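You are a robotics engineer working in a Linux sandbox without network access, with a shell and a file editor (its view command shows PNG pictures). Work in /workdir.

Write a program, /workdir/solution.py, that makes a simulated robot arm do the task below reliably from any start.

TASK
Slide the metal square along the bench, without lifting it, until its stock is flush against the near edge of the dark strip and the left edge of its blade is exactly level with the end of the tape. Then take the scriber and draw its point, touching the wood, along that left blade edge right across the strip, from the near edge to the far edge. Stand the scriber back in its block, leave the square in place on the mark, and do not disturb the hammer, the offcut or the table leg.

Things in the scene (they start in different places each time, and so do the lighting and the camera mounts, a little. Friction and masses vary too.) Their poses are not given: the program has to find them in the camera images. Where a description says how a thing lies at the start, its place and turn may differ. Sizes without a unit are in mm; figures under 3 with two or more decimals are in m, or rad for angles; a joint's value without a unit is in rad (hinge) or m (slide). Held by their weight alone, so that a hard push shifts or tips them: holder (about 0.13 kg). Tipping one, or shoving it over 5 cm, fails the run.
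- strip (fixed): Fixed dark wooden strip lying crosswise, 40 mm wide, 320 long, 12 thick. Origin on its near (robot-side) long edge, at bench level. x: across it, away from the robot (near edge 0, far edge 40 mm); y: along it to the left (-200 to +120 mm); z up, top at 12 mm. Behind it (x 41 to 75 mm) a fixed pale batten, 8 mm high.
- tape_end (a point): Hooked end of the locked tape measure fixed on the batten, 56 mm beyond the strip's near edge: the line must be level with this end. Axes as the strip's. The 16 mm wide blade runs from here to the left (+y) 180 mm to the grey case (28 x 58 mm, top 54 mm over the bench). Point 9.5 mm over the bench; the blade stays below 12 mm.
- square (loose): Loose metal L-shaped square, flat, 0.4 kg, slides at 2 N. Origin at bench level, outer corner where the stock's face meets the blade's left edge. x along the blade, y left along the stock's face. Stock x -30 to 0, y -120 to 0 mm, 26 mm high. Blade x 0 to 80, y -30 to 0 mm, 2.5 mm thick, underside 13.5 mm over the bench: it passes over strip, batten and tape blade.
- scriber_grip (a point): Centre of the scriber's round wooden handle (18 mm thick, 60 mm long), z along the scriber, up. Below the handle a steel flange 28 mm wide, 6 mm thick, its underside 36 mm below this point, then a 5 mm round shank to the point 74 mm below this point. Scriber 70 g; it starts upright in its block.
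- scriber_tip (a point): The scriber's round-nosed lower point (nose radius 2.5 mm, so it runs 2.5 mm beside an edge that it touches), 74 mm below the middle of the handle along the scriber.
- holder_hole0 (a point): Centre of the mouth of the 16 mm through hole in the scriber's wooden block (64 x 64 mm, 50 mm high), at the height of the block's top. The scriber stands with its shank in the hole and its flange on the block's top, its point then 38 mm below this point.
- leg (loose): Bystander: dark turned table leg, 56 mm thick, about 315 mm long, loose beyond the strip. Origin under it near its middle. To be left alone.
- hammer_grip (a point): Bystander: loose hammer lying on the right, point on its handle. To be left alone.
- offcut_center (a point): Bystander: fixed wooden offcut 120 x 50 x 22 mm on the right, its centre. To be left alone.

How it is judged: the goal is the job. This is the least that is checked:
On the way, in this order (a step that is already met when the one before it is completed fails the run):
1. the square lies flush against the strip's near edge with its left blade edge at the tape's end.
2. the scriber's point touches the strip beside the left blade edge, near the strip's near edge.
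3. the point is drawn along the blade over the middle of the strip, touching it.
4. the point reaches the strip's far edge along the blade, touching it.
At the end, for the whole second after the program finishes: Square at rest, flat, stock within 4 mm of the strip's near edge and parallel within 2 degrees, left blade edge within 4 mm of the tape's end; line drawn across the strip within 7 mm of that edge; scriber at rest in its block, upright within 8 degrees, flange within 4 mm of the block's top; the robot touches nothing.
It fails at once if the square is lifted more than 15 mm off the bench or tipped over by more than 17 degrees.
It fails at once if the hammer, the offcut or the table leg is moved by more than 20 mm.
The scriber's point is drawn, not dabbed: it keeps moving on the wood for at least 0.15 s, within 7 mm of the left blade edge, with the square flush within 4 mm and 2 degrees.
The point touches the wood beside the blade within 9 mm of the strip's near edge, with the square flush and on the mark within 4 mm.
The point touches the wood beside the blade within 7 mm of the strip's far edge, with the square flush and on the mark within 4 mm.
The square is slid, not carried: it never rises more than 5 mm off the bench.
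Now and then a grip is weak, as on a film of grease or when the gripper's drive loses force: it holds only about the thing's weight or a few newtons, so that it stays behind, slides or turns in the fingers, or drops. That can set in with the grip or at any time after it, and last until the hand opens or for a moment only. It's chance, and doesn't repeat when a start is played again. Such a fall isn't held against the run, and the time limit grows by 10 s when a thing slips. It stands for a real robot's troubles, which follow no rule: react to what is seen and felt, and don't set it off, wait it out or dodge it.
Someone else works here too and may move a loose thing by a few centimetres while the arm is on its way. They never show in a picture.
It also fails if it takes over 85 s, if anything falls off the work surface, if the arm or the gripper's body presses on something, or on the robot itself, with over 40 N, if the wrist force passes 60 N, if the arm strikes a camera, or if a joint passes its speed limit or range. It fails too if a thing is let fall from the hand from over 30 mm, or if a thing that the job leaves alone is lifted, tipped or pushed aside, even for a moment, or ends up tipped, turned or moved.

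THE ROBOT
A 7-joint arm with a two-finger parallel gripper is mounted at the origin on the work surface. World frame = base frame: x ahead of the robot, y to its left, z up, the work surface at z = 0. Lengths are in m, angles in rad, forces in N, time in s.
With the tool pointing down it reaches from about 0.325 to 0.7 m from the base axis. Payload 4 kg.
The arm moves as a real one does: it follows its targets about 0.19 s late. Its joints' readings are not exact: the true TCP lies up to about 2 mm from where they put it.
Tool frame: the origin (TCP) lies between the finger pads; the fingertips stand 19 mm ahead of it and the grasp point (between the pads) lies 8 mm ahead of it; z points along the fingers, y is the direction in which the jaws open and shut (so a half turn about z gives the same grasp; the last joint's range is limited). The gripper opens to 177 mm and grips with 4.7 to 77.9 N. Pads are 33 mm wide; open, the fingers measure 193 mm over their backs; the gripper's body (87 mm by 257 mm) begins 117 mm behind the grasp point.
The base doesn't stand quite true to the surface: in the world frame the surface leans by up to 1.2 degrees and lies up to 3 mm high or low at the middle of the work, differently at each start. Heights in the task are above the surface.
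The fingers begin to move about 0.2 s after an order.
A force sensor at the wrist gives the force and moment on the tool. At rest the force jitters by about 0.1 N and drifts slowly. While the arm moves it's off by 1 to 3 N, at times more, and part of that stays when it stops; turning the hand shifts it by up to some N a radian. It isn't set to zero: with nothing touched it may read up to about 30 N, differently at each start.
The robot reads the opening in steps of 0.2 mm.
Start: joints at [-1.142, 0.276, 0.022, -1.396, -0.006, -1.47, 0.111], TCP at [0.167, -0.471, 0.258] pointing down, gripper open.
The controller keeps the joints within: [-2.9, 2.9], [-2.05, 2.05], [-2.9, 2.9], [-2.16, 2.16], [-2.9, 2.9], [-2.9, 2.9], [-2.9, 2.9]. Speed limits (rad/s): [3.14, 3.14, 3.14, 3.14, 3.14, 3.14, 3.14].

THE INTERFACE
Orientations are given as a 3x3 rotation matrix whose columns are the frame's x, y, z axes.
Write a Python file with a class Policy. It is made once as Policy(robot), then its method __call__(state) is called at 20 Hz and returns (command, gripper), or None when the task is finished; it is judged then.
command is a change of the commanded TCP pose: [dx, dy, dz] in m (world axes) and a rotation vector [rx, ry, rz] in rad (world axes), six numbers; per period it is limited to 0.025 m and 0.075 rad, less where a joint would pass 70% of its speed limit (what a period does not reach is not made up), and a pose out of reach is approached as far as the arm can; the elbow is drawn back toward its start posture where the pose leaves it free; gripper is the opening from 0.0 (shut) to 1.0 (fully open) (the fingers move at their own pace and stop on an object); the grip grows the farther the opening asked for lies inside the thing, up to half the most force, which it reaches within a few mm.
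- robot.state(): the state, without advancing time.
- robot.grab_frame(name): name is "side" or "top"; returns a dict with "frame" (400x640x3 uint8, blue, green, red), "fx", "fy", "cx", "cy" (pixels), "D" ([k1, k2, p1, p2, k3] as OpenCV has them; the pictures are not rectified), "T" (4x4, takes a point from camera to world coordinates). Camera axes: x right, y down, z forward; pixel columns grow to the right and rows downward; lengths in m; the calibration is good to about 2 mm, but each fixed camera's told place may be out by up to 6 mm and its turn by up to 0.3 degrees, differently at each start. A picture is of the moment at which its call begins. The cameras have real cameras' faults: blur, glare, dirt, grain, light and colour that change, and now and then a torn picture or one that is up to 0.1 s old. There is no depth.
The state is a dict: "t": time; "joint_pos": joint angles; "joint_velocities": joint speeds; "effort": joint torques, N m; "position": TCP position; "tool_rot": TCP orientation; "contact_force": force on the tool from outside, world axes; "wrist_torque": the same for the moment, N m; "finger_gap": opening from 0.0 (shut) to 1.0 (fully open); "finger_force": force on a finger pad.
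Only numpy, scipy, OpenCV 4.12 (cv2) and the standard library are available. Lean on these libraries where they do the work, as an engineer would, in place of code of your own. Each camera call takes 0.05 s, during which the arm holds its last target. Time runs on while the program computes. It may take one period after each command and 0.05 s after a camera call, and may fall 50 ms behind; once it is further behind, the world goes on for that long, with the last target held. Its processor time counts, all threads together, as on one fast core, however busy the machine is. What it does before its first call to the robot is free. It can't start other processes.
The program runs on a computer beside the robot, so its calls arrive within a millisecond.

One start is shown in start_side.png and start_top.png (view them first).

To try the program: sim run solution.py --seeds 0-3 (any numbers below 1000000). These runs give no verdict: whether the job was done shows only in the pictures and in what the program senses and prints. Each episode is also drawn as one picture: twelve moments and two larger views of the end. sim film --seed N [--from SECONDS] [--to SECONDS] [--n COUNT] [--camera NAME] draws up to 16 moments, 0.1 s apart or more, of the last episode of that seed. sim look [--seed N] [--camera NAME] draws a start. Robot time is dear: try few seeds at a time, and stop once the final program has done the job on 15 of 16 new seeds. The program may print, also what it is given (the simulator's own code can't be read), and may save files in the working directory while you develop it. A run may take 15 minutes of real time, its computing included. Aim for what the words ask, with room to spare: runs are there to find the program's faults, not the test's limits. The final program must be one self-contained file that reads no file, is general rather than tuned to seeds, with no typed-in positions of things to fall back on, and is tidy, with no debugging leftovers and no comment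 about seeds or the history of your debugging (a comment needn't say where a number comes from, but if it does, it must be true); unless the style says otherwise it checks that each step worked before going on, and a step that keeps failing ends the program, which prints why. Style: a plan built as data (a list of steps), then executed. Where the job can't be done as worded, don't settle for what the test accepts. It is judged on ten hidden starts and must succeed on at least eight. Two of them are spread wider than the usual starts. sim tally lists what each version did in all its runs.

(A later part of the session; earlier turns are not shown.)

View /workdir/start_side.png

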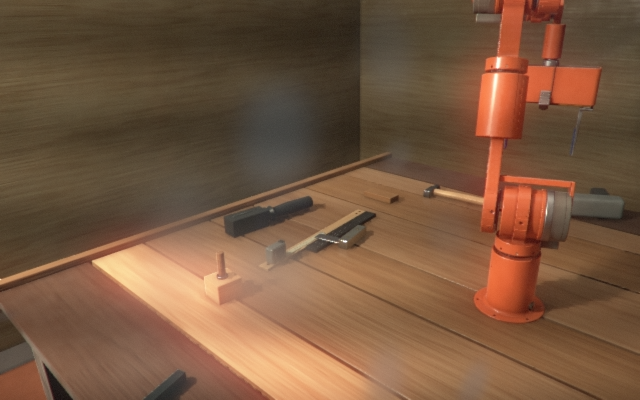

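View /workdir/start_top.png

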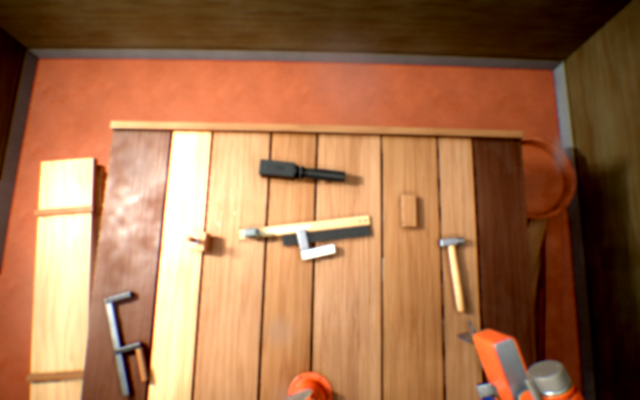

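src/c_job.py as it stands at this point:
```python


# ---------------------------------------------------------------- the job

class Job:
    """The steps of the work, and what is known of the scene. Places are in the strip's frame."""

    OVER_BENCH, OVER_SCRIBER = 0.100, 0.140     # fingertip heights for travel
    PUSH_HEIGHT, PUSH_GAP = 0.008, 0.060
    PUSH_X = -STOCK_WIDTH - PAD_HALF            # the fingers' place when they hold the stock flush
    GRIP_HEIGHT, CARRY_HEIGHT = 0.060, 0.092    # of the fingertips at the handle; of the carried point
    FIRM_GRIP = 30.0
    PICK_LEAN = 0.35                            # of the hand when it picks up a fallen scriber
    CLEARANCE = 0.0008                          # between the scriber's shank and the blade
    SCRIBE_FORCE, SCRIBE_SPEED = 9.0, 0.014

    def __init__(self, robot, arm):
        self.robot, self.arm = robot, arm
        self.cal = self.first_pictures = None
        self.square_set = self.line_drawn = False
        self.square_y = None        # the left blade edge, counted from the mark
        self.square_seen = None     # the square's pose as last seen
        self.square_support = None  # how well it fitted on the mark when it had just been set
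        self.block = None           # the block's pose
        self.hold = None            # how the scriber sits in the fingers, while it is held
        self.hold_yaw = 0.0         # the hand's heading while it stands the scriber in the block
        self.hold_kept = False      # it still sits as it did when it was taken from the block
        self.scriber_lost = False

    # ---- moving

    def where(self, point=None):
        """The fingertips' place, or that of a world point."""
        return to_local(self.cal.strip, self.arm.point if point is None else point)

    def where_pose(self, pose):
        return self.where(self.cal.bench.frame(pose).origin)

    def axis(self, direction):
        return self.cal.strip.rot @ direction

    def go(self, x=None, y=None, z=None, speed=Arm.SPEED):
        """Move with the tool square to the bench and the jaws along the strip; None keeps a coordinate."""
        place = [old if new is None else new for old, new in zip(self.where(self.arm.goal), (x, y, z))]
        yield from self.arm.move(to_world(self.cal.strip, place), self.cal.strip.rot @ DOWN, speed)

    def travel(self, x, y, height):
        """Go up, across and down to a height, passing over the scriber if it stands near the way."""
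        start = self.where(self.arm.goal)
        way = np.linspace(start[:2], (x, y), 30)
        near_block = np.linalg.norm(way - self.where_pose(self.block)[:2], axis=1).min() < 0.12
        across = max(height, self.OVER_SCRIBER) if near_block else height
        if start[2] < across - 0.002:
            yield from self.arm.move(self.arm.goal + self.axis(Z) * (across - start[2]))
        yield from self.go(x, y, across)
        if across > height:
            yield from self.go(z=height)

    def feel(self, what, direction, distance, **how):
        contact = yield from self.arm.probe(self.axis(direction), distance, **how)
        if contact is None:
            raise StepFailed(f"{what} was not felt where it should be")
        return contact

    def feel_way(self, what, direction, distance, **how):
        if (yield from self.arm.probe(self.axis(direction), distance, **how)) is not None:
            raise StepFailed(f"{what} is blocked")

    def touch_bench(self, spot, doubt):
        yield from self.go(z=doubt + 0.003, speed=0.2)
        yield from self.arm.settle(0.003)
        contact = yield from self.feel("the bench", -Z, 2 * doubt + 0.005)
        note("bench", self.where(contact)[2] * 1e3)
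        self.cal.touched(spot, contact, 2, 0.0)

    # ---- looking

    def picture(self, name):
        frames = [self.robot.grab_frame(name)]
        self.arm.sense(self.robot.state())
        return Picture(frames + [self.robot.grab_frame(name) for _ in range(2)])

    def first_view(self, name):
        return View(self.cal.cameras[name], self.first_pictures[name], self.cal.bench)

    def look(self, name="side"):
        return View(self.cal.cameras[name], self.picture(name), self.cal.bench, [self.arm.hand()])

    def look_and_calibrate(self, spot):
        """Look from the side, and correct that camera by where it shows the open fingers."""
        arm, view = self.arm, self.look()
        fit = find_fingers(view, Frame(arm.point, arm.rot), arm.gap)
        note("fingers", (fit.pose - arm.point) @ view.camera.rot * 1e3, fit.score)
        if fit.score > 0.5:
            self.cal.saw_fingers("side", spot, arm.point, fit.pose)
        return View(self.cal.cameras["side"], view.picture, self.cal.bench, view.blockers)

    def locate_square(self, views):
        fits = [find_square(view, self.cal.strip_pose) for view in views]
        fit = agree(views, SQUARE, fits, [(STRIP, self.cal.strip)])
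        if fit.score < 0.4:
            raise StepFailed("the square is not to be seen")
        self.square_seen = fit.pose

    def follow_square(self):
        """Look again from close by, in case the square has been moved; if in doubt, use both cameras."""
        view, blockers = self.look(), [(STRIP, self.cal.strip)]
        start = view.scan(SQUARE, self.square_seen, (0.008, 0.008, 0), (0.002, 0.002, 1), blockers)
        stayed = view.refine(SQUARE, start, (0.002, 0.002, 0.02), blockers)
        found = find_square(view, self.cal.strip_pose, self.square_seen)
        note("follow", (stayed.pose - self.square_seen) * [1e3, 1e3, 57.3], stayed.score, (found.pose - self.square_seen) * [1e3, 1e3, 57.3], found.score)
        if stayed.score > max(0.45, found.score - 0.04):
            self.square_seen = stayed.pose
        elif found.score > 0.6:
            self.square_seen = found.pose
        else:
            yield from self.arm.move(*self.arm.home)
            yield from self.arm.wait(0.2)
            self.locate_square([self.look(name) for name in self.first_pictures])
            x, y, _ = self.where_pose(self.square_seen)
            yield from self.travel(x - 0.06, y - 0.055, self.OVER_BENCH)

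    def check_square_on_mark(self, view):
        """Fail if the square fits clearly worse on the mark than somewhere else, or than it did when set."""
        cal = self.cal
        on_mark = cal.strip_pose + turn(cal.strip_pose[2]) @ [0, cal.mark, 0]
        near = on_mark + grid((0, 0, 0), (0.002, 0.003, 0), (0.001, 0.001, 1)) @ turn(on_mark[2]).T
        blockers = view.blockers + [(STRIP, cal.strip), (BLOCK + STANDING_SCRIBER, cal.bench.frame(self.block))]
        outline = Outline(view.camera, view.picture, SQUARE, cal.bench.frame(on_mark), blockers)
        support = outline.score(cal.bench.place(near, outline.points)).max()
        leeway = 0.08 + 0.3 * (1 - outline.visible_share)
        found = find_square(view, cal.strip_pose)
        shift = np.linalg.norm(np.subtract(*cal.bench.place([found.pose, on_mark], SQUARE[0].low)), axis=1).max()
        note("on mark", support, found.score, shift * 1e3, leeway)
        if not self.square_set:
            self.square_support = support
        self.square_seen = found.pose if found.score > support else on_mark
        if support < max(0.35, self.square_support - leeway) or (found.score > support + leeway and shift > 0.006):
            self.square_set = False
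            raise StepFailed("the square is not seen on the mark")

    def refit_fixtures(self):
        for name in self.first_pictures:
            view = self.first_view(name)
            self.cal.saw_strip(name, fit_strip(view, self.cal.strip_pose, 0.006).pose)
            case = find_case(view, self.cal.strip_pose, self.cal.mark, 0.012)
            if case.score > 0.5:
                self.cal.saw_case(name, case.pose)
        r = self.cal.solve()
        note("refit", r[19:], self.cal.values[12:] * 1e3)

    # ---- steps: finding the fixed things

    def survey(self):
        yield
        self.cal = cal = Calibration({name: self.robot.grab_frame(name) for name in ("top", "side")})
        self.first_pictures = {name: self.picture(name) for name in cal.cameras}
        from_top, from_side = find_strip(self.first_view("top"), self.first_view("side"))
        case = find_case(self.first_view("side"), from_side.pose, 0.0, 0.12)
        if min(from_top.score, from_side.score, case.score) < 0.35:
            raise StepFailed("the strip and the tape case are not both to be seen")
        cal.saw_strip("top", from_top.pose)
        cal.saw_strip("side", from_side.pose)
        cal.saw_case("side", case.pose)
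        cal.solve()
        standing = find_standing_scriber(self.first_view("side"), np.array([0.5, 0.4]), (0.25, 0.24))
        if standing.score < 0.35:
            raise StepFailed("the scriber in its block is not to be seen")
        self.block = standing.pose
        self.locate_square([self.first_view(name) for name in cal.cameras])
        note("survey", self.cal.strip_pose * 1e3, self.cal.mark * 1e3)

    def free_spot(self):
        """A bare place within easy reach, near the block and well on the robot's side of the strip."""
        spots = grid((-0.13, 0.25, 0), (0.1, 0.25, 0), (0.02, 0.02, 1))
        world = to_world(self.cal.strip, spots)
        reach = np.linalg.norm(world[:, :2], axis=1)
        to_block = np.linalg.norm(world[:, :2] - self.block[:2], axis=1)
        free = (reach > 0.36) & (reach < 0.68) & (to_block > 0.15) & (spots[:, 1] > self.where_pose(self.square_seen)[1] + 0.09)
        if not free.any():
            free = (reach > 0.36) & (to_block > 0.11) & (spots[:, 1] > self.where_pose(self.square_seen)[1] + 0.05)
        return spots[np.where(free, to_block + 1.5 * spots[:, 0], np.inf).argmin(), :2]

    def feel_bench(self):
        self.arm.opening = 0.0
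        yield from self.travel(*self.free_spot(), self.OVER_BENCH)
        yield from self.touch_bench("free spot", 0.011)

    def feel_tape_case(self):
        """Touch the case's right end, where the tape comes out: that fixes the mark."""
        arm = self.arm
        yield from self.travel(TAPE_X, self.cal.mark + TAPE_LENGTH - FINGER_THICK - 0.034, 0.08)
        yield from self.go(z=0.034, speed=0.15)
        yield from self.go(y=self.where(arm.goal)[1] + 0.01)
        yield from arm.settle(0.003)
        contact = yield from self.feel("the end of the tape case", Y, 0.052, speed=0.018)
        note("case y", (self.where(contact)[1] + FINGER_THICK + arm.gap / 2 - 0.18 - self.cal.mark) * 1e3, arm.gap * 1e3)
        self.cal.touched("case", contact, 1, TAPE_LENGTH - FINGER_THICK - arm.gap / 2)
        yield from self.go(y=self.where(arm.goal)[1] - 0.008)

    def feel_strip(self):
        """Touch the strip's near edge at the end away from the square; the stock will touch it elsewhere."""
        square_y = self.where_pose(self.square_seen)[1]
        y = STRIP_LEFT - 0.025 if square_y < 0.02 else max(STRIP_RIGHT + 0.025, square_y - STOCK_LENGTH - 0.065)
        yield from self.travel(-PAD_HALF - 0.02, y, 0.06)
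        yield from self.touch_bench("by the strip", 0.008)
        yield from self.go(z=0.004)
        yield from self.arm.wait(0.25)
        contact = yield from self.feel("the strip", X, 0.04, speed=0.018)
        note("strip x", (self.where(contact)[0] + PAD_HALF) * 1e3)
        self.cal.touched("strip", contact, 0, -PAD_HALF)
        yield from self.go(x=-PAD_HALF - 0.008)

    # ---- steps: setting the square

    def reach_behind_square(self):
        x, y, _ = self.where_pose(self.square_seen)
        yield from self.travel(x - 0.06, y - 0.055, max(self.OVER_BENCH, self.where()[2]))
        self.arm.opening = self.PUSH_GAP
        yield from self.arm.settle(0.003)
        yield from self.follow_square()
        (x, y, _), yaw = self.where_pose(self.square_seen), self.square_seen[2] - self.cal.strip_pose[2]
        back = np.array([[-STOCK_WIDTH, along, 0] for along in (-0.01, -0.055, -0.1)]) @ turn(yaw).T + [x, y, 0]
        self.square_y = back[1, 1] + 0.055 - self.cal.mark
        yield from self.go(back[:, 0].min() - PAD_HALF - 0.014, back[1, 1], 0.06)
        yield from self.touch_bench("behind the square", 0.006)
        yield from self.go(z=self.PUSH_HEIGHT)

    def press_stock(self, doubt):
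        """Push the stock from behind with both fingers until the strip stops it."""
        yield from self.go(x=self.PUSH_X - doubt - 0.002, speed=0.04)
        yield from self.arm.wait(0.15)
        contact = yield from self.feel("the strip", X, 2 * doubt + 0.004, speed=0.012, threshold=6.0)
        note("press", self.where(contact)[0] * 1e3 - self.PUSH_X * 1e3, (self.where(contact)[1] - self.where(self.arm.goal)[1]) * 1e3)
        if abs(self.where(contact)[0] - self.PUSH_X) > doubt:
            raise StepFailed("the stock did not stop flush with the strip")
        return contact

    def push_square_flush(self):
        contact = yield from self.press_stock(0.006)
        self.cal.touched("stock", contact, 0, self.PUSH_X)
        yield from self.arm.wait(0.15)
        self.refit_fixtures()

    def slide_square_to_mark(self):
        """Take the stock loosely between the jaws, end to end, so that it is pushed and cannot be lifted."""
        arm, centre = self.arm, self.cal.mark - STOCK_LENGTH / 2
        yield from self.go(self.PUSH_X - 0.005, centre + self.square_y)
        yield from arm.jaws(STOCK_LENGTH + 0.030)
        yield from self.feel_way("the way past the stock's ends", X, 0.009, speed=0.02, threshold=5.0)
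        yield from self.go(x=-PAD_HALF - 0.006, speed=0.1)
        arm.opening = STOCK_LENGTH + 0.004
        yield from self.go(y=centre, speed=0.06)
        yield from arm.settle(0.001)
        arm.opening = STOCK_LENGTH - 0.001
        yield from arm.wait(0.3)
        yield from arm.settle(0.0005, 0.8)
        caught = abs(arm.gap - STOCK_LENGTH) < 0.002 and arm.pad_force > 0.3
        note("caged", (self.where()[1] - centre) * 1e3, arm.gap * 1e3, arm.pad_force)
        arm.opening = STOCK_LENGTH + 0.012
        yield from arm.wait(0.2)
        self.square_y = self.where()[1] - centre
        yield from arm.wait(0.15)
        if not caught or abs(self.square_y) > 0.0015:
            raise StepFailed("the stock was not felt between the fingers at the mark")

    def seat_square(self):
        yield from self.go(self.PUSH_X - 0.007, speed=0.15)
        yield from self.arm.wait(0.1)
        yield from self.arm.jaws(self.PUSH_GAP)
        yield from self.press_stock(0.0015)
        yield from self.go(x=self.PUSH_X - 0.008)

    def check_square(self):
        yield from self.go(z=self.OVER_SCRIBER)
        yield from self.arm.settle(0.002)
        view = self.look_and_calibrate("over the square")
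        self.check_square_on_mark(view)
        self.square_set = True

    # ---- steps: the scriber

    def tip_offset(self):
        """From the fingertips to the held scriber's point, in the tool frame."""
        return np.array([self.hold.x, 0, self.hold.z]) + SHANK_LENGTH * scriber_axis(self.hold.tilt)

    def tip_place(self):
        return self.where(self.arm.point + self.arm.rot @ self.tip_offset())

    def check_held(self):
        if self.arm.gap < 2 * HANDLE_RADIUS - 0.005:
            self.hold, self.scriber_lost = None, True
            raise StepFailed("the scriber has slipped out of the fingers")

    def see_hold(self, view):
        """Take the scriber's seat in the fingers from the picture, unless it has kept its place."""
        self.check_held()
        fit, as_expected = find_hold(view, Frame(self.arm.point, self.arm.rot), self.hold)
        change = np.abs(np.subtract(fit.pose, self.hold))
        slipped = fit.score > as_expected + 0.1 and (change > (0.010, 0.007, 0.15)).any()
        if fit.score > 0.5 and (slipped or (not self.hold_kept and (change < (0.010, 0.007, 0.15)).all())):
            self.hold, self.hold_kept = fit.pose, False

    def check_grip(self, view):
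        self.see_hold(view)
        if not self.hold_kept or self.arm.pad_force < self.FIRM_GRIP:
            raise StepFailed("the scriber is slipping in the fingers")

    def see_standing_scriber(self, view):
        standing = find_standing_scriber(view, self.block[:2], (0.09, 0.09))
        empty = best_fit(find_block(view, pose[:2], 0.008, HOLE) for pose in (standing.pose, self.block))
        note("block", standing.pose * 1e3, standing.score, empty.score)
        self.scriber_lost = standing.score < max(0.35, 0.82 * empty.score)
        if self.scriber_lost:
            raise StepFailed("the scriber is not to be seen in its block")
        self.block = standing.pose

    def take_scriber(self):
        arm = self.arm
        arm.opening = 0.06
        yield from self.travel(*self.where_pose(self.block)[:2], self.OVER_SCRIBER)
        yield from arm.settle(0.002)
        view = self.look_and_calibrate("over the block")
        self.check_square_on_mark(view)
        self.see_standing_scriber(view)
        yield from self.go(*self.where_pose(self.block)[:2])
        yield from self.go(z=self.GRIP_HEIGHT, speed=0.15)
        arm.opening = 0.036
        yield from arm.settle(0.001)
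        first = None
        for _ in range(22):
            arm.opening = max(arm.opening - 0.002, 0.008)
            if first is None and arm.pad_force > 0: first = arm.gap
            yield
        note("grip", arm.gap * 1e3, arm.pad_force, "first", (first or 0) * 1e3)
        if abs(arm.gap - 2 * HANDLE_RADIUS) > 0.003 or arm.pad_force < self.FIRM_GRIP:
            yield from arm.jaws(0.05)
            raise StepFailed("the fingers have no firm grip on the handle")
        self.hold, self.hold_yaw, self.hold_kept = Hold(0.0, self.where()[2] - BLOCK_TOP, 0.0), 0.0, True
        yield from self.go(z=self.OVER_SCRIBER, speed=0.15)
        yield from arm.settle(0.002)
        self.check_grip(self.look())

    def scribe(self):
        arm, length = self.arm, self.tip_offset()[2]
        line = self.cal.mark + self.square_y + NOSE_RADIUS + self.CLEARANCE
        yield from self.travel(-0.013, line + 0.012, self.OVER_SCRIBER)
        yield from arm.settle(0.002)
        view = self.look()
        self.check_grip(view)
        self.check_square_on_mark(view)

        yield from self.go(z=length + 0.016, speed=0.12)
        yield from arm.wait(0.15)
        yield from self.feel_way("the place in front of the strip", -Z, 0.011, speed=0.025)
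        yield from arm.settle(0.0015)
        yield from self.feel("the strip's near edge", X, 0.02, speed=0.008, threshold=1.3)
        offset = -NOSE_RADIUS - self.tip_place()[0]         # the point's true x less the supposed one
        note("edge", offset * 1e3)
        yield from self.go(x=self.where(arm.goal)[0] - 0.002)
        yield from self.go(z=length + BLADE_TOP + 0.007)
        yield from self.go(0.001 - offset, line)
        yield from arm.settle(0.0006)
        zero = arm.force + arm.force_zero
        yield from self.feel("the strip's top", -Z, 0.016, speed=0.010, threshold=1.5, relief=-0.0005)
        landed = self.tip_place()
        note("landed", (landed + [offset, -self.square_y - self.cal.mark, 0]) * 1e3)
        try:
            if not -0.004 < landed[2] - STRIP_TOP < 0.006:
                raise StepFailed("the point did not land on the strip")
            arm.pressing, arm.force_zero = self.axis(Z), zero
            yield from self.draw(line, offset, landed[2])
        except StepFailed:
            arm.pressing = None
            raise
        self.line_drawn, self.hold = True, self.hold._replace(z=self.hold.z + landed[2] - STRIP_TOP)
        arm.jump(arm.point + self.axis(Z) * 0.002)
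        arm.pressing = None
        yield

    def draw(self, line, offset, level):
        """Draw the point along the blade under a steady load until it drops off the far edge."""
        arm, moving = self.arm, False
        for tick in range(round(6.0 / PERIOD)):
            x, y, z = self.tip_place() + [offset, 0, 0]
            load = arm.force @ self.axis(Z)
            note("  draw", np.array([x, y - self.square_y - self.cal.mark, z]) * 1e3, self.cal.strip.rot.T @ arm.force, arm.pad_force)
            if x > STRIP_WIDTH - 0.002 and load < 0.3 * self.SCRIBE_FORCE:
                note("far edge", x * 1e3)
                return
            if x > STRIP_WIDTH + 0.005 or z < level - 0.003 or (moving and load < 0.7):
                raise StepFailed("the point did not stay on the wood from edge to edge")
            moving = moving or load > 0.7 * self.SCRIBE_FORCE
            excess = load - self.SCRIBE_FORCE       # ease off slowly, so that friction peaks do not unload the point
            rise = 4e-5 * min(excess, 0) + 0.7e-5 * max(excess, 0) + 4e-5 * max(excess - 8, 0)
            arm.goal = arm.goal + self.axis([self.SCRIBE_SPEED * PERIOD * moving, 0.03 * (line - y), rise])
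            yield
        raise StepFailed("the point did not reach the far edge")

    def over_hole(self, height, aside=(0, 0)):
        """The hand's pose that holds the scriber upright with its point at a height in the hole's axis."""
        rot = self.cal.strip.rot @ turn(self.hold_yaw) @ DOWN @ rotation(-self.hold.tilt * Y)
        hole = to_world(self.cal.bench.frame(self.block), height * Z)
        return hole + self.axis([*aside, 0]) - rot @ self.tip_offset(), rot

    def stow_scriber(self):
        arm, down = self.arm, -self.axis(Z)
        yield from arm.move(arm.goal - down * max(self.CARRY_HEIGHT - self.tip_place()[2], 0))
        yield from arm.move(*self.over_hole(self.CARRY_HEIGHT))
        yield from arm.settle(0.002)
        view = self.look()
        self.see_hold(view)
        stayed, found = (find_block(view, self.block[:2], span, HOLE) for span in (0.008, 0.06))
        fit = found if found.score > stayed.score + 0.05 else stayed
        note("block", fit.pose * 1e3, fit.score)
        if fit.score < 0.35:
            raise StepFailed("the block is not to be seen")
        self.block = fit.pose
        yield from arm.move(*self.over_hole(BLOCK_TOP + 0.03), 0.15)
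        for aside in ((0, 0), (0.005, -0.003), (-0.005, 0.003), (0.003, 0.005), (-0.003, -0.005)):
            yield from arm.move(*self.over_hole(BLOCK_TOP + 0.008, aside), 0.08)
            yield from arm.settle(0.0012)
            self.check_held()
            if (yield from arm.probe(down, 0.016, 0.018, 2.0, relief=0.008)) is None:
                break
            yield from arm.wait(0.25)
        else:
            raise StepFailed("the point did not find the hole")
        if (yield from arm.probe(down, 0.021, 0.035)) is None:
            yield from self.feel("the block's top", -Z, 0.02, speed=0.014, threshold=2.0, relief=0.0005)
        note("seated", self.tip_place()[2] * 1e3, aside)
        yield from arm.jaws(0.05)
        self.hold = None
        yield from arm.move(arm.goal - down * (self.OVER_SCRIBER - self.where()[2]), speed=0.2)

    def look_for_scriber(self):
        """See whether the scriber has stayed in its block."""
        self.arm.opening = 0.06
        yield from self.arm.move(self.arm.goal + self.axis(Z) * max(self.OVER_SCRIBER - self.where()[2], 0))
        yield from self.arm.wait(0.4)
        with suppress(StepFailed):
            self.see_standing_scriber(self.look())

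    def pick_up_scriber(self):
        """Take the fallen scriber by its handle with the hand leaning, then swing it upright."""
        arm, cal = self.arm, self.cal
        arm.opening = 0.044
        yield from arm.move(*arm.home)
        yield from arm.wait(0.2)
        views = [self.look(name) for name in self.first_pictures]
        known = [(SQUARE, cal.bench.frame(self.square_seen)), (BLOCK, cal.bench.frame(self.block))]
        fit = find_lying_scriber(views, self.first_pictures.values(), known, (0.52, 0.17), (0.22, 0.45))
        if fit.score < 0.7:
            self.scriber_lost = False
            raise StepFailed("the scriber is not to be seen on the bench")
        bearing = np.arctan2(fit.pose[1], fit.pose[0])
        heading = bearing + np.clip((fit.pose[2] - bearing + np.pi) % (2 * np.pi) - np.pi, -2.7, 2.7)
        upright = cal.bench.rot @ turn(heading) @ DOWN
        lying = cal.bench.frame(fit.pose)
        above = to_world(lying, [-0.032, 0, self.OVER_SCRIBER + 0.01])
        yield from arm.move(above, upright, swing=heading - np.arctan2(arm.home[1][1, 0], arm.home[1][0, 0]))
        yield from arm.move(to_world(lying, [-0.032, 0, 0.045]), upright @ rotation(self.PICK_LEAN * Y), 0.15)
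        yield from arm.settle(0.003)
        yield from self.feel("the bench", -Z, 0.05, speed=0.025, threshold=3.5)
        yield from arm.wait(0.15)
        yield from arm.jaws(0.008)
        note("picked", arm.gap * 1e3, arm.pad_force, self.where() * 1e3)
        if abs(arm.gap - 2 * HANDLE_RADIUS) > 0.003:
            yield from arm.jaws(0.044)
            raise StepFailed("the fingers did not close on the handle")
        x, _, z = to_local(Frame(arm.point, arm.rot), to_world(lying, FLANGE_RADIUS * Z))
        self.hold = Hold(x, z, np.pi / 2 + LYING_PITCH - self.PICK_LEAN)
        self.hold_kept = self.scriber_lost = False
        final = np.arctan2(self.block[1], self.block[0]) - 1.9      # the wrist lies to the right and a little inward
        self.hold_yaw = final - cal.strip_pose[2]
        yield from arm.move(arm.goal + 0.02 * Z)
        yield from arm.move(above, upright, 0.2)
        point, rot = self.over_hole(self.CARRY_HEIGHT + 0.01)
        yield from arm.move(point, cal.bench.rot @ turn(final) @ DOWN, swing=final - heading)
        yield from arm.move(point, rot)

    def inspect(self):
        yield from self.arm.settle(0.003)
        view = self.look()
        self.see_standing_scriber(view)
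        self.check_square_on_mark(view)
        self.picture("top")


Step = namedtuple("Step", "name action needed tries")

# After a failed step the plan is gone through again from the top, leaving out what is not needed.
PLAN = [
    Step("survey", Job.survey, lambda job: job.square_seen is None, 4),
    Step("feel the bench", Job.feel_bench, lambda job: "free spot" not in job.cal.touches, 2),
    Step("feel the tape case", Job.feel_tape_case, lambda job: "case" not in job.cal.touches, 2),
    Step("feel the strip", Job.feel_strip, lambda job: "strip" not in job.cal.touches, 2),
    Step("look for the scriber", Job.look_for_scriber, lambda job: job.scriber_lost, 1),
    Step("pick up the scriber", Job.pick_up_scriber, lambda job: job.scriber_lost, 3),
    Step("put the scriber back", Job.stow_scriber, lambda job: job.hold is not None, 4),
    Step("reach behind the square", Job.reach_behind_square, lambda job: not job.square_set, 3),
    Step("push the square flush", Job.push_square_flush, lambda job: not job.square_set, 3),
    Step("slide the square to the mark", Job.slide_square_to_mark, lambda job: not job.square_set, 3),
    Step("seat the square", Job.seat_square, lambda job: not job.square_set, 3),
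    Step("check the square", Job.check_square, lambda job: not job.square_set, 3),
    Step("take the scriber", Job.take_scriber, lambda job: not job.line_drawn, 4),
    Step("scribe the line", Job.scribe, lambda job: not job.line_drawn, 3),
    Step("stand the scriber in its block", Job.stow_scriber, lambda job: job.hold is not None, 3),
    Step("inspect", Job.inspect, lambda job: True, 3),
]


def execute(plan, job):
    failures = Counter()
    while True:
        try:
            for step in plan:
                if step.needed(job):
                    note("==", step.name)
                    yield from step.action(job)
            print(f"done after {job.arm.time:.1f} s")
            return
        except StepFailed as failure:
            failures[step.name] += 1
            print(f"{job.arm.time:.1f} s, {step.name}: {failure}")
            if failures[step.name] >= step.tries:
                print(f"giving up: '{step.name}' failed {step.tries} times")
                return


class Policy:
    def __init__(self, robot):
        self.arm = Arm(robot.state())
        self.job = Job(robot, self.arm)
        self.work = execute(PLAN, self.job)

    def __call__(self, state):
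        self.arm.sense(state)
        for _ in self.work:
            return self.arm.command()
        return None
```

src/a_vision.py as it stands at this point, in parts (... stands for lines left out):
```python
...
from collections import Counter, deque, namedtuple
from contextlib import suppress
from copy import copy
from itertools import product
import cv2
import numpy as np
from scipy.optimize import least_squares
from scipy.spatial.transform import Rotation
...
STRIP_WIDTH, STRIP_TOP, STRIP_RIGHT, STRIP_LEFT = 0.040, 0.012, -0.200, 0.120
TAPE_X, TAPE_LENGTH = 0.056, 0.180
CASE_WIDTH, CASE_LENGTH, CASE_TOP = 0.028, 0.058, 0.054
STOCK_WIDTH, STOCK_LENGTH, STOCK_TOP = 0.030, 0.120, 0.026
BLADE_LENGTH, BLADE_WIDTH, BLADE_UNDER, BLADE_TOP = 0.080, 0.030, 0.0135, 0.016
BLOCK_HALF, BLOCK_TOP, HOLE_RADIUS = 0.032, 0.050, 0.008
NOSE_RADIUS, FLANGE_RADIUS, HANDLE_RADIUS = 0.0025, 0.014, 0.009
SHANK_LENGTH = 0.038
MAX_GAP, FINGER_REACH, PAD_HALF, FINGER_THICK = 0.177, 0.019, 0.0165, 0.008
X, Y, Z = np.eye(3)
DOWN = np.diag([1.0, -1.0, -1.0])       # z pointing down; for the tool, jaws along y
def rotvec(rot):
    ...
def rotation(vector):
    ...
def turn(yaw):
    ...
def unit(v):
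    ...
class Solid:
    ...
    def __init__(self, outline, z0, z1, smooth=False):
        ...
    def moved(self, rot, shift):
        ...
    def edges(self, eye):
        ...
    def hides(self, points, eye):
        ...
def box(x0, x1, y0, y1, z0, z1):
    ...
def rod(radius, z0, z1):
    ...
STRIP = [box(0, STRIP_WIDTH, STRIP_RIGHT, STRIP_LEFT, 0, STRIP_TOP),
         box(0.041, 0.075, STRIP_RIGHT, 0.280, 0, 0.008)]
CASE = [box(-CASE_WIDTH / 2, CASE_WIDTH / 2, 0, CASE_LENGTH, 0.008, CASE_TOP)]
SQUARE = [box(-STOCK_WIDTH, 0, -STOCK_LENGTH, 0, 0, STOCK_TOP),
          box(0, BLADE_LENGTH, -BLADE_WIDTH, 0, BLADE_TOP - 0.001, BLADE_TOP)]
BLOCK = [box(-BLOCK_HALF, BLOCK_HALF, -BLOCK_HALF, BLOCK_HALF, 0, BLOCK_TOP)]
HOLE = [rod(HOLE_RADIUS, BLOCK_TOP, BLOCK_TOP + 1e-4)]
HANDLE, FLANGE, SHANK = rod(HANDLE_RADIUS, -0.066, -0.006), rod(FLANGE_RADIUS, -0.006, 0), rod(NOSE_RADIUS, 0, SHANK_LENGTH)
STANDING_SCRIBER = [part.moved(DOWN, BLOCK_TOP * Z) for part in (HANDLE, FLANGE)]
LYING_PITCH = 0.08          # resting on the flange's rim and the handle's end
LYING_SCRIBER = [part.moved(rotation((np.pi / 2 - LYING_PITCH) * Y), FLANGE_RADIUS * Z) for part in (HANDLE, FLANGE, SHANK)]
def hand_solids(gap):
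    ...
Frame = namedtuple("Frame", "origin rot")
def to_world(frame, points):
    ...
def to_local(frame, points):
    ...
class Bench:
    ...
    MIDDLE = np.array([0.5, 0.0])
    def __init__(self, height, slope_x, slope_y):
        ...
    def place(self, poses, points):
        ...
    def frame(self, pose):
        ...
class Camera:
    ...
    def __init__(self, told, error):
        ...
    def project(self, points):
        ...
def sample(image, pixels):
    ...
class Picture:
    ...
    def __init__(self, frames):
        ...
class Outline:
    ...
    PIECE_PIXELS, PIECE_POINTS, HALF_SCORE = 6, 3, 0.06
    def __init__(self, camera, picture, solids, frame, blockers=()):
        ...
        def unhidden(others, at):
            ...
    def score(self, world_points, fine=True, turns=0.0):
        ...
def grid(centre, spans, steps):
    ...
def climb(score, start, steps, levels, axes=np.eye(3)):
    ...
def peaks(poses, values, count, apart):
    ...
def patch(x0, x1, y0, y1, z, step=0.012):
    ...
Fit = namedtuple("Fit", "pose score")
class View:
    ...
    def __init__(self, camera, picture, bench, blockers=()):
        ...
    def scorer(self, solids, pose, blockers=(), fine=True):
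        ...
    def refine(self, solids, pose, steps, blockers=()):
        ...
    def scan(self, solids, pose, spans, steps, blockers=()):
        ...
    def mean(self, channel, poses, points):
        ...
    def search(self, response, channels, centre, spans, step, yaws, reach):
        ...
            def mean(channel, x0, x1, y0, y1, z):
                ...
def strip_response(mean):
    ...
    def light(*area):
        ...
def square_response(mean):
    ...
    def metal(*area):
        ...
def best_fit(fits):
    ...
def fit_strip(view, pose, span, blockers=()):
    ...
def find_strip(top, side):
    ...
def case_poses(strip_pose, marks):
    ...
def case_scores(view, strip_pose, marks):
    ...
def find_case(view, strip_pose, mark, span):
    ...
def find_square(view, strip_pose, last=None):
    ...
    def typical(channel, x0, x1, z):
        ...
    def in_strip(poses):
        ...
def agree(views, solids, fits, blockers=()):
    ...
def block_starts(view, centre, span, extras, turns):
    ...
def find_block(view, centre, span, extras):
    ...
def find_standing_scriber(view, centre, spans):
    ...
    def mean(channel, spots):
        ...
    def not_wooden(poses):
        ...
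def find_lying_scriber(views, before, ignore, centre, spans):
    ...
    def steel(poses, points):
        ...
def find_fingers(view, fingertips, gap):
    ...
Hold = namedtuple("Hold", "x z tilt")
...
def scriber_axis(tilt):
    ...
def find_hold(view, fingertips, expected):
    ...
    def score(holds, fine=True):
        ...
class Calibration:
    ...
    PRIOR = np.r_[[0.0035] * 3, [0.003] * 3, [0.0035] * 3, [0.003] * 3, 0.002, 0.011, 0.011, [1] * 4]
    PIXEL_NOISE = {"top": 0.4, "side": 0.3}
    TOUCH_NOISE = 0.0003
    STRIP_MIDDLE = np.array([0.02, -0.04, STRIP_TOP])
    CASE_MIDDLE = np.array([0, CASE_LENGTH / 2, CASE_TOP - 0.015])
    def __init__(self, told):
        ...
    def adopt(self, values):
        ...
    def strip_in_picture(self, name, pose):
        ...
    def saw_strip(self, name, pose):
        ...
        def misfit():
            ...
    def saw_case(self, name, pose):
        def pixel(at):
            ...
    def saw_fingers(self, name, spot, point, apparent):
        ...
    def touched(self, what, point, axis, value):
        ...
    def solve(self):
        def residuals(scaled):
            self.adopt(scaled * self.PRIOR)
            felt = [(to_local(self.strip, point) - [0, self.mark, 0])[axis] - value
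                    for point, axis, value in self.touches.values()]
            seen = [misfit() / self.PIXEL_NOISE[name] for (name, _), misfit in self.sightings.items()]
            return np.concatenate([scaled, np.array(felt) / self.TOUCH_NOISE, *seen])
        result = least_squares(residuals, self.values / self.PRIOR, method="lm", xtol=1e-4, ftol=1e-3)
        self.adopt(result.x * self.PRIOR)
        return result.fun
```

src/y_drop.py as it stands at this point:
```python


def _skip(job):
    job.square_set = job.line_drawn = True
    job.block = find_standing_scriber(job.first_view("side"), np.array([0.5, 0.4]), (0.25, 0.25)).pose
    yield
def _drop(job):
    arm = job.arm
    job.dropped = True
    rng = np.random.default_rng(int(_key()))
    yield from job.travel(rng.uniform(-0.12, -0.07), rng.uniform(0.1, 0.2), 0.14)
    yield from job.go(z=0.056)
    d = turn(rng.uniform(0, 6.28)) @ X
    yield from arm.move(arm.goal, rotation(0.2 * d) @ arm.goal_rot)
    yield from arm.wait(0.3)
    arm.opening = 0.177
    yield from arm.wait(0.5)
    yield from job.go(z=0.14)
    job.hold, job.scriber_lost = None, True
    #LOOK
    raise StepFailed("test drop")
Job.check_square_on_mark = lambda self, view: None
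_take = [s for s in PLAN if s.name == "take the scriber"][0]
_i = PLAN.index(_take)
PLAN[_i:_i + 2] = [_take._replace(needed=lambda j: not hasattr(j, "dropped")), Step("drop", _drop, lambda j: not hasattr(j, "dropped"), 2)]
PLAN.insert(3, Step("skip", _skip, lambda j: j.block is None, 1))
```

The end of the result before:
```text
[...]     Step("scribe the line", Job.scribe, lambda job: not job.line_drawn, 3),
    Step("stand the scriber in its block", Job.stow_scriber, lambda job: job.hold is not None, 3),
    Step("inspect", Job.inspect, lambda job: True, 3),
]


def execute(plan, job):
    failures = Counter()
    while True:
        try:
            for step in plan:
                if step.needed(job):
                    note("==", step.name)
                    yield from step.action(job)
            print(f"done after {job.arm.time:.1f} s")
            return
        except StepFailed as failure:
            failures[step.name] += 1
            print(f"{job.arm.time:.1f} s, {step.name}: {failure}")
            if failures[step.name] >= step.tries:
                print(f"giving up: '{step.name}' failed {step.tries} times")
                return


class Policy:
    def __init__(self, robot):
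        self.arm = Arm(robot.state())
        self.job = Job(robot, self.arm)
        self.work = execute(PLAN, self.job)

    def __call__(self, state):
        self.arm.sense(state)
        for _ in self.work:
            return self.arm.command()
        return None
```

```bash
cd /workdir; python3 - <<'E'
def rep(a,b):
    global s
    assert a in s,a
    s=s.replace(a,b)
def between(a,b,new):
    global s
    i=s.index(a);j=s.index(b,i);s=s[:i]+new+s[j:]
s=open('src/c_job.py').read()
between("    GRIP_HEIGHT, CARRY","    PICK_LEAN",'''    GRIP_HEIGHT = 0.060                         # of the fingertips at the standing scriber's handle
    CARRY_HEIGHT = 0.110                        # of the point: clears block and case even if the handle slides
    FIRM_GRIP = 30.0
''')
rep("    SCRIBE_FORCE, SCRIBE_SPEED = 9.0, 0.014\n","    SCRIBE_FORCE, SCRIBE_SPEED = 9.0, 0.014\n    HOLE_SEARCH = ((0, 0), (0.007, 0), (-0.007, 0), (0, 0.006), (0, -0.006), (0.013, 0))\n")
rep("        self.scriber_lost = False\n\n    # ---- moving","        self.point_error = 0.0      # the point's felt x less its supposed x\n        self.scriber_lost = False\n\n    # ---- moving")
rep('''    def axis(self''','''    def flush_pose(self, y):
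        """The square's pose when it is flush with the strip, its blade edge y from the mark."""
        return self.cal.strip_pose + turn(self.cal.strip_pose[2]) @ [0, self.cal.mark + y, 0]

    def axis(self''')
rep("        cal = self.cal\n        on_mark = cal.strip_pose + turn(cal.strip_pose[2]) @ [0, cal.mark, 0]\n","        cal, on_mark = self.cal, self.flush_pose(0)\n")
rep("        self.refit_fixtures()\n","        self.refit_fixtures()\n        self.square_seen = self.flush_pose(self.square_y)\n")
rep("        self.square_y = self.where()[1] - centre\n","        self.square_y = self.where()[1] - centre\n        self.square_seen = self.flush_pose(self.square_y)\n")
rep("        self.square_set = True\n",'        self.square_set = True\n        print(f"square flush, blade edge felt {self.square_y * 1000:+.1f} mm from the tape\'s end")\n')
rep("        r = self.cal.solve()\n","        self.cal.solve()\n")
rep('note("refit", r[19:], ','note("refit", ')
between("        slipped = fit.score","            self.hold, self.hold_kept = fit.pose",'''        slipped = fit.score > as_expected + 0.06 and (change > (0.010, 0.007, 0.15)).any()
        if fit.score > 0.5 and (slipped or not self.hold_kept):
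''')
between("        first = None\n","        if abs(arm.gap - 2 * HANDLE_RADIUS) > 0.003 or",'''        for _ in range(22):     # close slowly, so as not to knock the scriber
            arm.opening = max(arm.opening - 0.002, 0.008)
            yield
        note("grip", arm.gap * 1e3, arm.pad_force)
''')
between("        yield from self.go(z=self.OVER_SCRIBER, speed=0.15)","    def over_hole",'''        yield from self.go(z=self.tip_offset()[2] + self.CARRY_HEIGHT, speed=0.18)
        yield from arm.settle(0.002)
        self.check_grip(self.look())

    def carry_scriber_to_square(self):
        yield from self.go(-0.014, self.cal.mark + 0.016)
        yield from self.arm.settle(0.002)
        view = self.look()
        self.check_grip(view)
        self.check_square_on_mark(view)

    def feel_edge_with_point(self):
        """The jaws centre the scriber along the strip but not across it, so find the near edge by touch."""
        self.hold_kept = False      # in doubt until the line has been drawn
        yield from self.go(z=self.tip_offset()[2] + 0.05, speed=0.15)
        yield from self.arm.wait(0.1)
        yield from self.feel_way("the place in front of the strip", -Z, 0.045, speed=0.04, threshold=4.0)
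        yield from self.arm.settle(0.0015)
        yield from self.feel("the strip's near edge", X, 0.02, speed=0.008, threshold=1.3)
        self.point_error = -NOSE_RADIUS - self.tip_place()[0]
        note("edge", self.point_error * 1e3)
        yield from self.go(x=self.where(self.arm.goal)[0] - 0.002)

    def scribe(self):
        arm, edge = self.arm, self.cal.mark + self.square_y
        yield from self.go(z=self.tip_offset()[2] + BLADE_TOP + 0.007)
        yield from self.go(0.001 - self.point_error, edge + NOSE_RADIUS + self.CLEARANCE)
        yield from arm.settle(0.0006)
        zero = arm.force + arm.force_zero
        yield from self.feel("the strip's top", -Z, 0.016, speed=0.010, threshold=1.5, relief=-0.0005)
        level = self.tip_place()[2]
        note("landed", level * 1e3)
        if not -0.004 < level - STRIP_TOP < 0.006:
            raise StepFailed("the point did not land on the strip")
        arm.pressing, arm.force_zero = self.axis(Z), zero
        try:
            x, y, load = np.transpose((yield from self.draw(edge, level)))
        finally:
            arm.pressing = None
        arm.jump(arm.point + self.axis(Z) * 0.002)
        self.hold = self.hold._replace(z=self.hold.z + level - STRIP_TOP)
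        self.line_drawn = self.hold_kept = True
        print(f"line drawn from x = {x[0] * 1000:.1f} to {x[-1] * 1000:.1f} mm, {y.min() * 1000:.1f} to "
              f"{y.max() * 1000:.1f} mm from the blade edge, under {load[:-2].min():.0f} to {load.max():.0f} N")

    def draw(self, edge, level):
        """Draw the point along the blade under a steady load until it drops off the far edge; returns its track."""
        arm, track = self.arm, []
        for _ in range(round(6.0 / PERIOD)):
            x, y, z = self.tip_place() + [self.point_error, -edge, 0]
            load = arm.force @ self.axis(Z)
            note("  draw", np.array([x, y, z]) * 1e3, self.cal.strip.rot.T @ arm.force, arm.pad_force)
            if track or load > 0.7 * self.SCRIBE_FORCE:
                track.append((x, y, load))
            if x > STRIP_WIDTH - 0.003 and load < 0.3 * self.SCRIBE_FORCE:
                return track
            if x > STRIP_WIDTH + 0.005 or z < level - 0.003 or (track and load < 0.7):
                raise StepFailed("the point did not stay on the wood from edge to edge")
            excess = load - self.SCRIBE_FORCE       # ease off slowly, so that friction peaks do not unload the point
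            rise = 4e-5 * min(excess, 0) + 0.7e-5 * max(excess, 0) + 4e-5 * max(excess - 8, 0)
            advance = self.SCRIBE_SPEED * PERIOD if track else 0
            arm.goal = arm.goal + self.axis([advance, 0.03 * (NOSE_RADIUS + self.CLEARANCE - y), rise])
            yield
        raise StepFailed("the point did not reach the far edge")

''')
rep("hole + self.axis([*aside, 0]) -","hole + self.axis(turn(self.hold_yaw) @ [*aside, 0]) -")
between("        yield from arm.move(*self.over_hole(BLOCK_TOP + 0.03), 0.15)","            yield from arm.settle(0.0012)",'''        yield from arm.move(*self.over_hole(BLOCK_TOP + 0.03), 0.15)
        yield from arm.wait(0.1)
        yield from arm.probe(down, 0.022, 0.04, 4.0)
        for aside in self.HOLE_SEARCH:
            yield from arm.move(*self.over_hole(BLOCK_TOP + 0.008, aside), 0.08)
''')
rep("self.over_hole(self.CARRY_HEIGHT + 0.01)","self.over_hole(self.CARRY_HEIGHT)")
rep('        self.picture("top")\n','        note("top", self.picture("top") is None)\n')
rep('''    Step("scribe the line"''','''    Step("carry it to the square", Job.carry_scriber_to_square, lambda job: not job.line_drawn, 3),
    Step("feel for the edge with the point", Job.feel_edge_with_point, lambda job: not job.line_drawn, 3),
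    Step("scribe the line"''')
open('src/c_job.py','w').write(s)
s=open('src/a_vision.py').read()
rep("        return result.fun\n","")
open('src/a_vision.py','w').write(s)
E
sed -i 's/PLAN\[_i:_i + 2\]/PLAN[_i:_i + 4]/; s/PLAN.insert(3, .*/PLAN.insert(4, Step("skip", _skip, lambda j: not j.square_set, 1))/; /job.block = find_standing/d' src/y_drop.py
cat > mk.sh <<'E'
cat src/a_vision.py src/b_arm.py src/c_job.py src/z_dev.py > dev.py
cat src/a_vision.py src/b_arm.py src/c_job.py src/y_drop.py src/z_dev.py > devdrop.py
cat src/a_vision.py src/b_arm.py src/c_job.py | grep -v '^ *note(' > solution.py
E
sh mk.sh; python3 -m pyflakes solution.py 2>&1 | head; awk 'length>125{print FNR": "length}' solution.py; sed -n '/steps: finding the fixed/,/def slide_square/p' solution.py
(sim run dev.py --seeds 16 > o1.txt & sim run devdrop.py --seeds 22-23 > o2.txt; wait); cat o1.txt o2.txt | grep -v "=="
```

```text
503: 128
564: 142
939: 128
    # ---- steps: finding the fixed things

    def survey(self):
        yield
        self.cal = cal = Calibration({name: self.robot.grab_frame(name) for name in ("top", "side")})
        self.first_pictures = {name: self.picture(name) for name in cal.cameras}
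        from_top, from_side = find_strip(self.first_view("top"), self.first_view("side"))
        case = find_case(self.first_view("side"), from_side.pose, 0.0, 0.12)
        if min(from_top.score, from_side.score, case.score) < 0.35:
            raise StepFailed("the strip and the tape case are not both to be seen")
        cal.saw_strip("top", from_top.pose)
        cal.saw_strip("side", from_side.pose)
        cal.saw_case("side", case.pose)
        cal.solve()
        standing = find_standing_scriber(self.first_view("side"), np.array([0.5, 0.4]), (0.25, 0.24))
        if standing.score < 0.35:
            raise StepFailed("the scriber in its block is not to be seen")
        self.block = standing.pose
        self.locate_square([self.first_view(name) for name in cal.cameras])

    def free_spot(self):
        """A bare place within easy reach, near the block and well on the robot's side of the strip."""
        spots = grid((-0.13, 0.25, 0), (0.1, 0.25, 0), (0.02, 0.02, 1))
        world = to_world(self.cal.strip, spots)
        reach = np.linalg.norm(world[:, :2], axis=1)
        to_block = np.linalg.norm(world[:, :2] - self.block[:2], axis=1)
        free = (reach > 0.36) & (reach < 0.68) & (to_block > 0.15) & (spots[:, 1] > self.where_pose(self.square_seen)[1] + 0.09)
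        if not free.any():
            free = (reach > 0.36) & (to_block > 0.11) & (spots[:, 1] > self.where_pose(self.square_seen)[1] + 0.05)
        return spots[np.where(free, to_block + 1.5 * spots[:, 0], np.inf).argmin(), :2]

    def feel_bench(self):
        self.arm.opening = 0.0
        yield from self.travel(*self.free_spot(), self.OVER_BENCH)
        yield from self.touch_bench("free spot", 0.011)

    def feel_tape_case(self):
        """Touch the case's right end, where the tape comes out: that fixes the mark."""
        arm = self.arm
        yield from self.travel(TAPE_X, self.cal.mark + TAPE_LENGTH - FINGER_THICK - 0.034, 0.08)
        yield from self.go(z=0.034, speed=0.15)
        yield from self.go(y=self.where(arm.goal)[1] + 0.01)
        yield from arm.settle(0.003)
        contact = yield from self.feel("the end of the tape case", Y, 0.052, speed=0.018)
        self.cal.touched("case", contact, 1, TAPE_LENGTH - FINGER_THICK - arm.gap / 2)
        yield from self.go(y=self.where(arm.goal)[1] - 0.008)

    def feel_strip(self):
        """Touch the strip's near edge at the end away from the square; the stock will touch it elsewhere."""
        square_y = self.where_pose(self.square_seen)[1]
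        y = STRIP_LEFT - 0.025 if square_y < 0.02 else max(STRIP_RIGHT + 0.025, square_y - STOCK_LENGTH - 0.065)
        yield from self.travel(-PAD_HALF - 0.02, y, 0.06)
        yield from self.touch_bench("by the strip", 0.008)
        yield from self.go(z=0.004)
        yield from self.arm.wait(0.25)
        contact = yield from self.feel("the strip", X, 0.04, speed=0.018)
        self.cal.touched("strip", contact, 0, -PAD_HALF)
        yield from self.go(x=-PAD_HALF - 0.008)

    # ---- steps: setting the square

    def reach_behind_square(self):
        x, y, _ = self.where_pose(self.square_seen)
        yield from self.travel(x - 0.06, y - 0.055, max(self.OVER_BENCH, self.where()[2]))
        self.arm.opening = self.PUSH_GAP
        yield from self.arm.settle(0.003)
        yield from self.follow_square()
        (x, y, _), yaw = self.where_pose(self.square_seen), self.square_seen[2] - self.cal.strip_pose[2]
        back = np.array([[-STOCK_WIDTH, along, 0] for along in (-0.01, -0.055, -0.1)]) @ turn(yaw).T + [x, y, 0]
        self.square_y = back[1, 1] + 0.055 - self.cal.mark
        yield from self.go(back[:, 0].min() - PAD_HALF - 0.014, back[1, 1], 0.06)
        yield from self.touch_bench("behind the square", 0.006)
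        yield from self.go(z=self.PUSH_HEIGHT)

    def press_stock(self, doubt):
        """Push the stock from behind with both fingers until the strip stops it."""
        yield from self.go(x=self.PUSH_X - doubt - 0.002, speed=0.04)
        yield from self.arm.wait(0.15)
        contact = yield from self.feel("the strip", X, 2 * doubt + 0.004, speed=0.012, threshold=6.0)
        if abs(self.where(contact)[0] - self.PUSH_X) > doubt:
            raise StepFailed("the stock did not stop flush with the strip")
        return contact

    def push_square_flush(self):
        contact = yield from self.press_stock(0.006)
        self.cal.touched("stock", contact, 0, self.PUSH_X)
        yield from self.arm.wait(0.15)
        self.refit_fixtures()
        self.square_seen = self.flush_pose(self.square_y)

    def slide_square_to_mark(self):
seed 16: ran (60.12 s, 1.32 s of it while the program computed)
  peaks (forces smoothed over 0.04 s; joint_speed as a share of its limit): {'wrist_N': 19.16, 'joint_speed': 0.32}
  printed:
      0.3 survey [472.37 102.08 -59.39] -68.27
    key 269514
      5.4 bench 2.44
     10.7 case y 6.93 0.47
     14.2 bench 1.23
     16.3 strip x 5.11
     19.1 follow [ 4.71  4.15 -0.76] 0.68 [3.65 5.44 0.44] 0.69
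     21.0 bench 2.69
     23.8 press -0.15 0.05
     23.9 refit [  4.    -2.37  -8.95 475.12 108.12 -62.1  -67.37]
     27.9 caged -0.03 119.68 26.24
     30.3 press -0.04 -0.18
     31.7 fingers [-2.1  1.4  0. ] 0.77
     31.7 on mark 0.70 0.70 13.88 0.08
    square flush, blade edge felt +0.0 mm from the tape's end
     33.4 fingers [-0.35  0.35  0.  ] 0.74
     33.4 on mark 0.71 0.71 12.43 0.08
     33.4 block [430.25 305.06 342.7 ] 0.66 0.67
     36.0 grip 17.23 38.95
     37.2 hold 0.65 [1.75 9.21 1.15] 0.65
     38.9 hold 0.79 [ 1.75 10.21  0.72] 0.79
     38.9 on mark 0.70 0.74 7.07 0.08
     43.0 edge 1.08
     46.1 landed 11.46
    line drawn from x = 1.0 to 40.9 mm, 3.3 to 3.6 mm from the blade edge, under 7 to 20 N
     52.3 hold 0.65 [1.5  8.93 3.44] 0.65
     52.3 block [430.47 304.62 343.02] 0.74
     56.9 seated 12.53 (0, 0)
     58.3 block [433.05 304.09 413.02] 0.63 0.66
     58.3 on mark 0.70 0.73 1.94 0.08
     58.7 top False
    done after 58.7 s
seed 16 drawn, picture: /workdir/pics/film_82_16.png
1 run
seed 22: ran (64.38 s, 2.33 s of it while the program computed)
  peaks (forces smoothed over 0.04 s; joint_speed as a share of its limit): {'wrist_N': 14.28, 'joint_speed': 0.7}
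  printed:
      0.3 survey [ 525.11 -120.03   60.37] 29.89
    key 801949
      6.0 bench 2.64
     10.6 case y -0.44 0.47
     13.4 bench -0.11
     15.6 strip x 5.12
     18.6 fingers [0.7  0.35 0.  ] 0.65
     18.6 block [ 474.99  428.7  1328.1 ] 0.69 0.68
     21.7 grip 17.39 19.16
    22.1 s, take the scriber: the fingers have no firm grip on the handle
     23.1 fingers [ 0.    0.35 -0.  ] 0.66
     23.1 block [ 475.06  429.73 1308.1 ] 0.67 0.66
     26.2 grip 17.23 38.95
     27.4 hold 0.63 [ 4.25  7.83 -5.16] 0.64
    31.2 s, drop: test drop
     32.0 block [ 475.71  428.48 1321.43] 0.47 0.73
     34.3 lying [([360.0, -6.0, -18.0], 1.26), ([356.0, -2.0, -28.0], 1.11), ([363.0, -9.0, 169.0], 1.07), ([356.0, 3.0, -36.0], 1.07)]
     38.4 resync [  2.67  -6.06 -40.48]
    41.7 s, pick up the scriber: the bench was not felt where it should be
     42.8 block [ 475.59  428.21 -250.  ] 0.47 0.73
     45.1 lying [([361.0, -5.0, -14.0], 1.25), ([356.0, -2.0, -29.0], 1.11), ([365.0, -8.0, 177.0], 1.09), ([356.0, 3.0, -35.0], 1.07)]
     49.2 resync [ -2.45  -1.75 -30.7 ]
    52.4 s, pick up the scriber: the bench was not felt where it should be
     53.5 block [ 475.69  428.21 -250.  ] 0.47 0.73
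     55.8 lying [([360.0, -6.0, -16.0], 1.27), ([359.0, -4.0, -28.0], 1.18), ([356.0, -3.0, -29.0], 1.13), ([377.0, -16.0, 135.0], 1.05)]
     59.9 resync [ -2.41  -1.38 -27.53]
    63.1 s, pick up the scriber: the bench was not felt where it should be
    giving up: 'pick up the scriber' failed 3 times
seed 23: ran (51.17 s, 1.52 s of it while the program computed)
  peaks (forces smoothed over 0.04 s; joint_speed as a share of its limit): {'wrist_N': 10.34, 'joint_speed': 0.42}
  printed:
      0.3 survey [ 501.37  -76.85 -155.73] 17.38
    key 542541
      5.6 bench 3.78
     10.0 case y -0.58 0.47
     13.3 bench 2.06
     15.1 strip x -0.11
     19.0 fingers [1.75 1.4  0.  ] 0.79
     19.0 block [ 549.65  358.14 1411.11] 0.71 0.68
     22.2 grip 17.23 38.94
     23.4 hold 0.66 [-4.    2.88  1.72] 0.74
    26.8 s, drop: test drop
     27.6 block [ 551.13  357.69 1414.76] 0.48 0.72
     30.2 lying [([464.0, 114.0, 113.0], 1.28), ([460.0, 118.0, 114.0], 1.22), ([469.0, 116.0, 121.0], 1.17), ([465.0, 115.0, 109.0], 1.16)]
     37.2 picked 17.39 38.94 [-51.28 157.37   8.18]
     43.7 hold 0.66 [34.07  8.1  80.55] 0.68
     43.7 block [ 551.04  357.57 1418.1 ] 0.75
     48.3 seated 14.17 (0, 0)
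     49.5 block [ 553.05  356.11 -150.  ] 0.70 0.68
     49.8 top False
    done after 49.8 s
seed 22 drawn, picture: /workdir/pics/film_84_22.png
seed 23 drawn, picture: /workdir/pics/film_84_23.png
2 run
```

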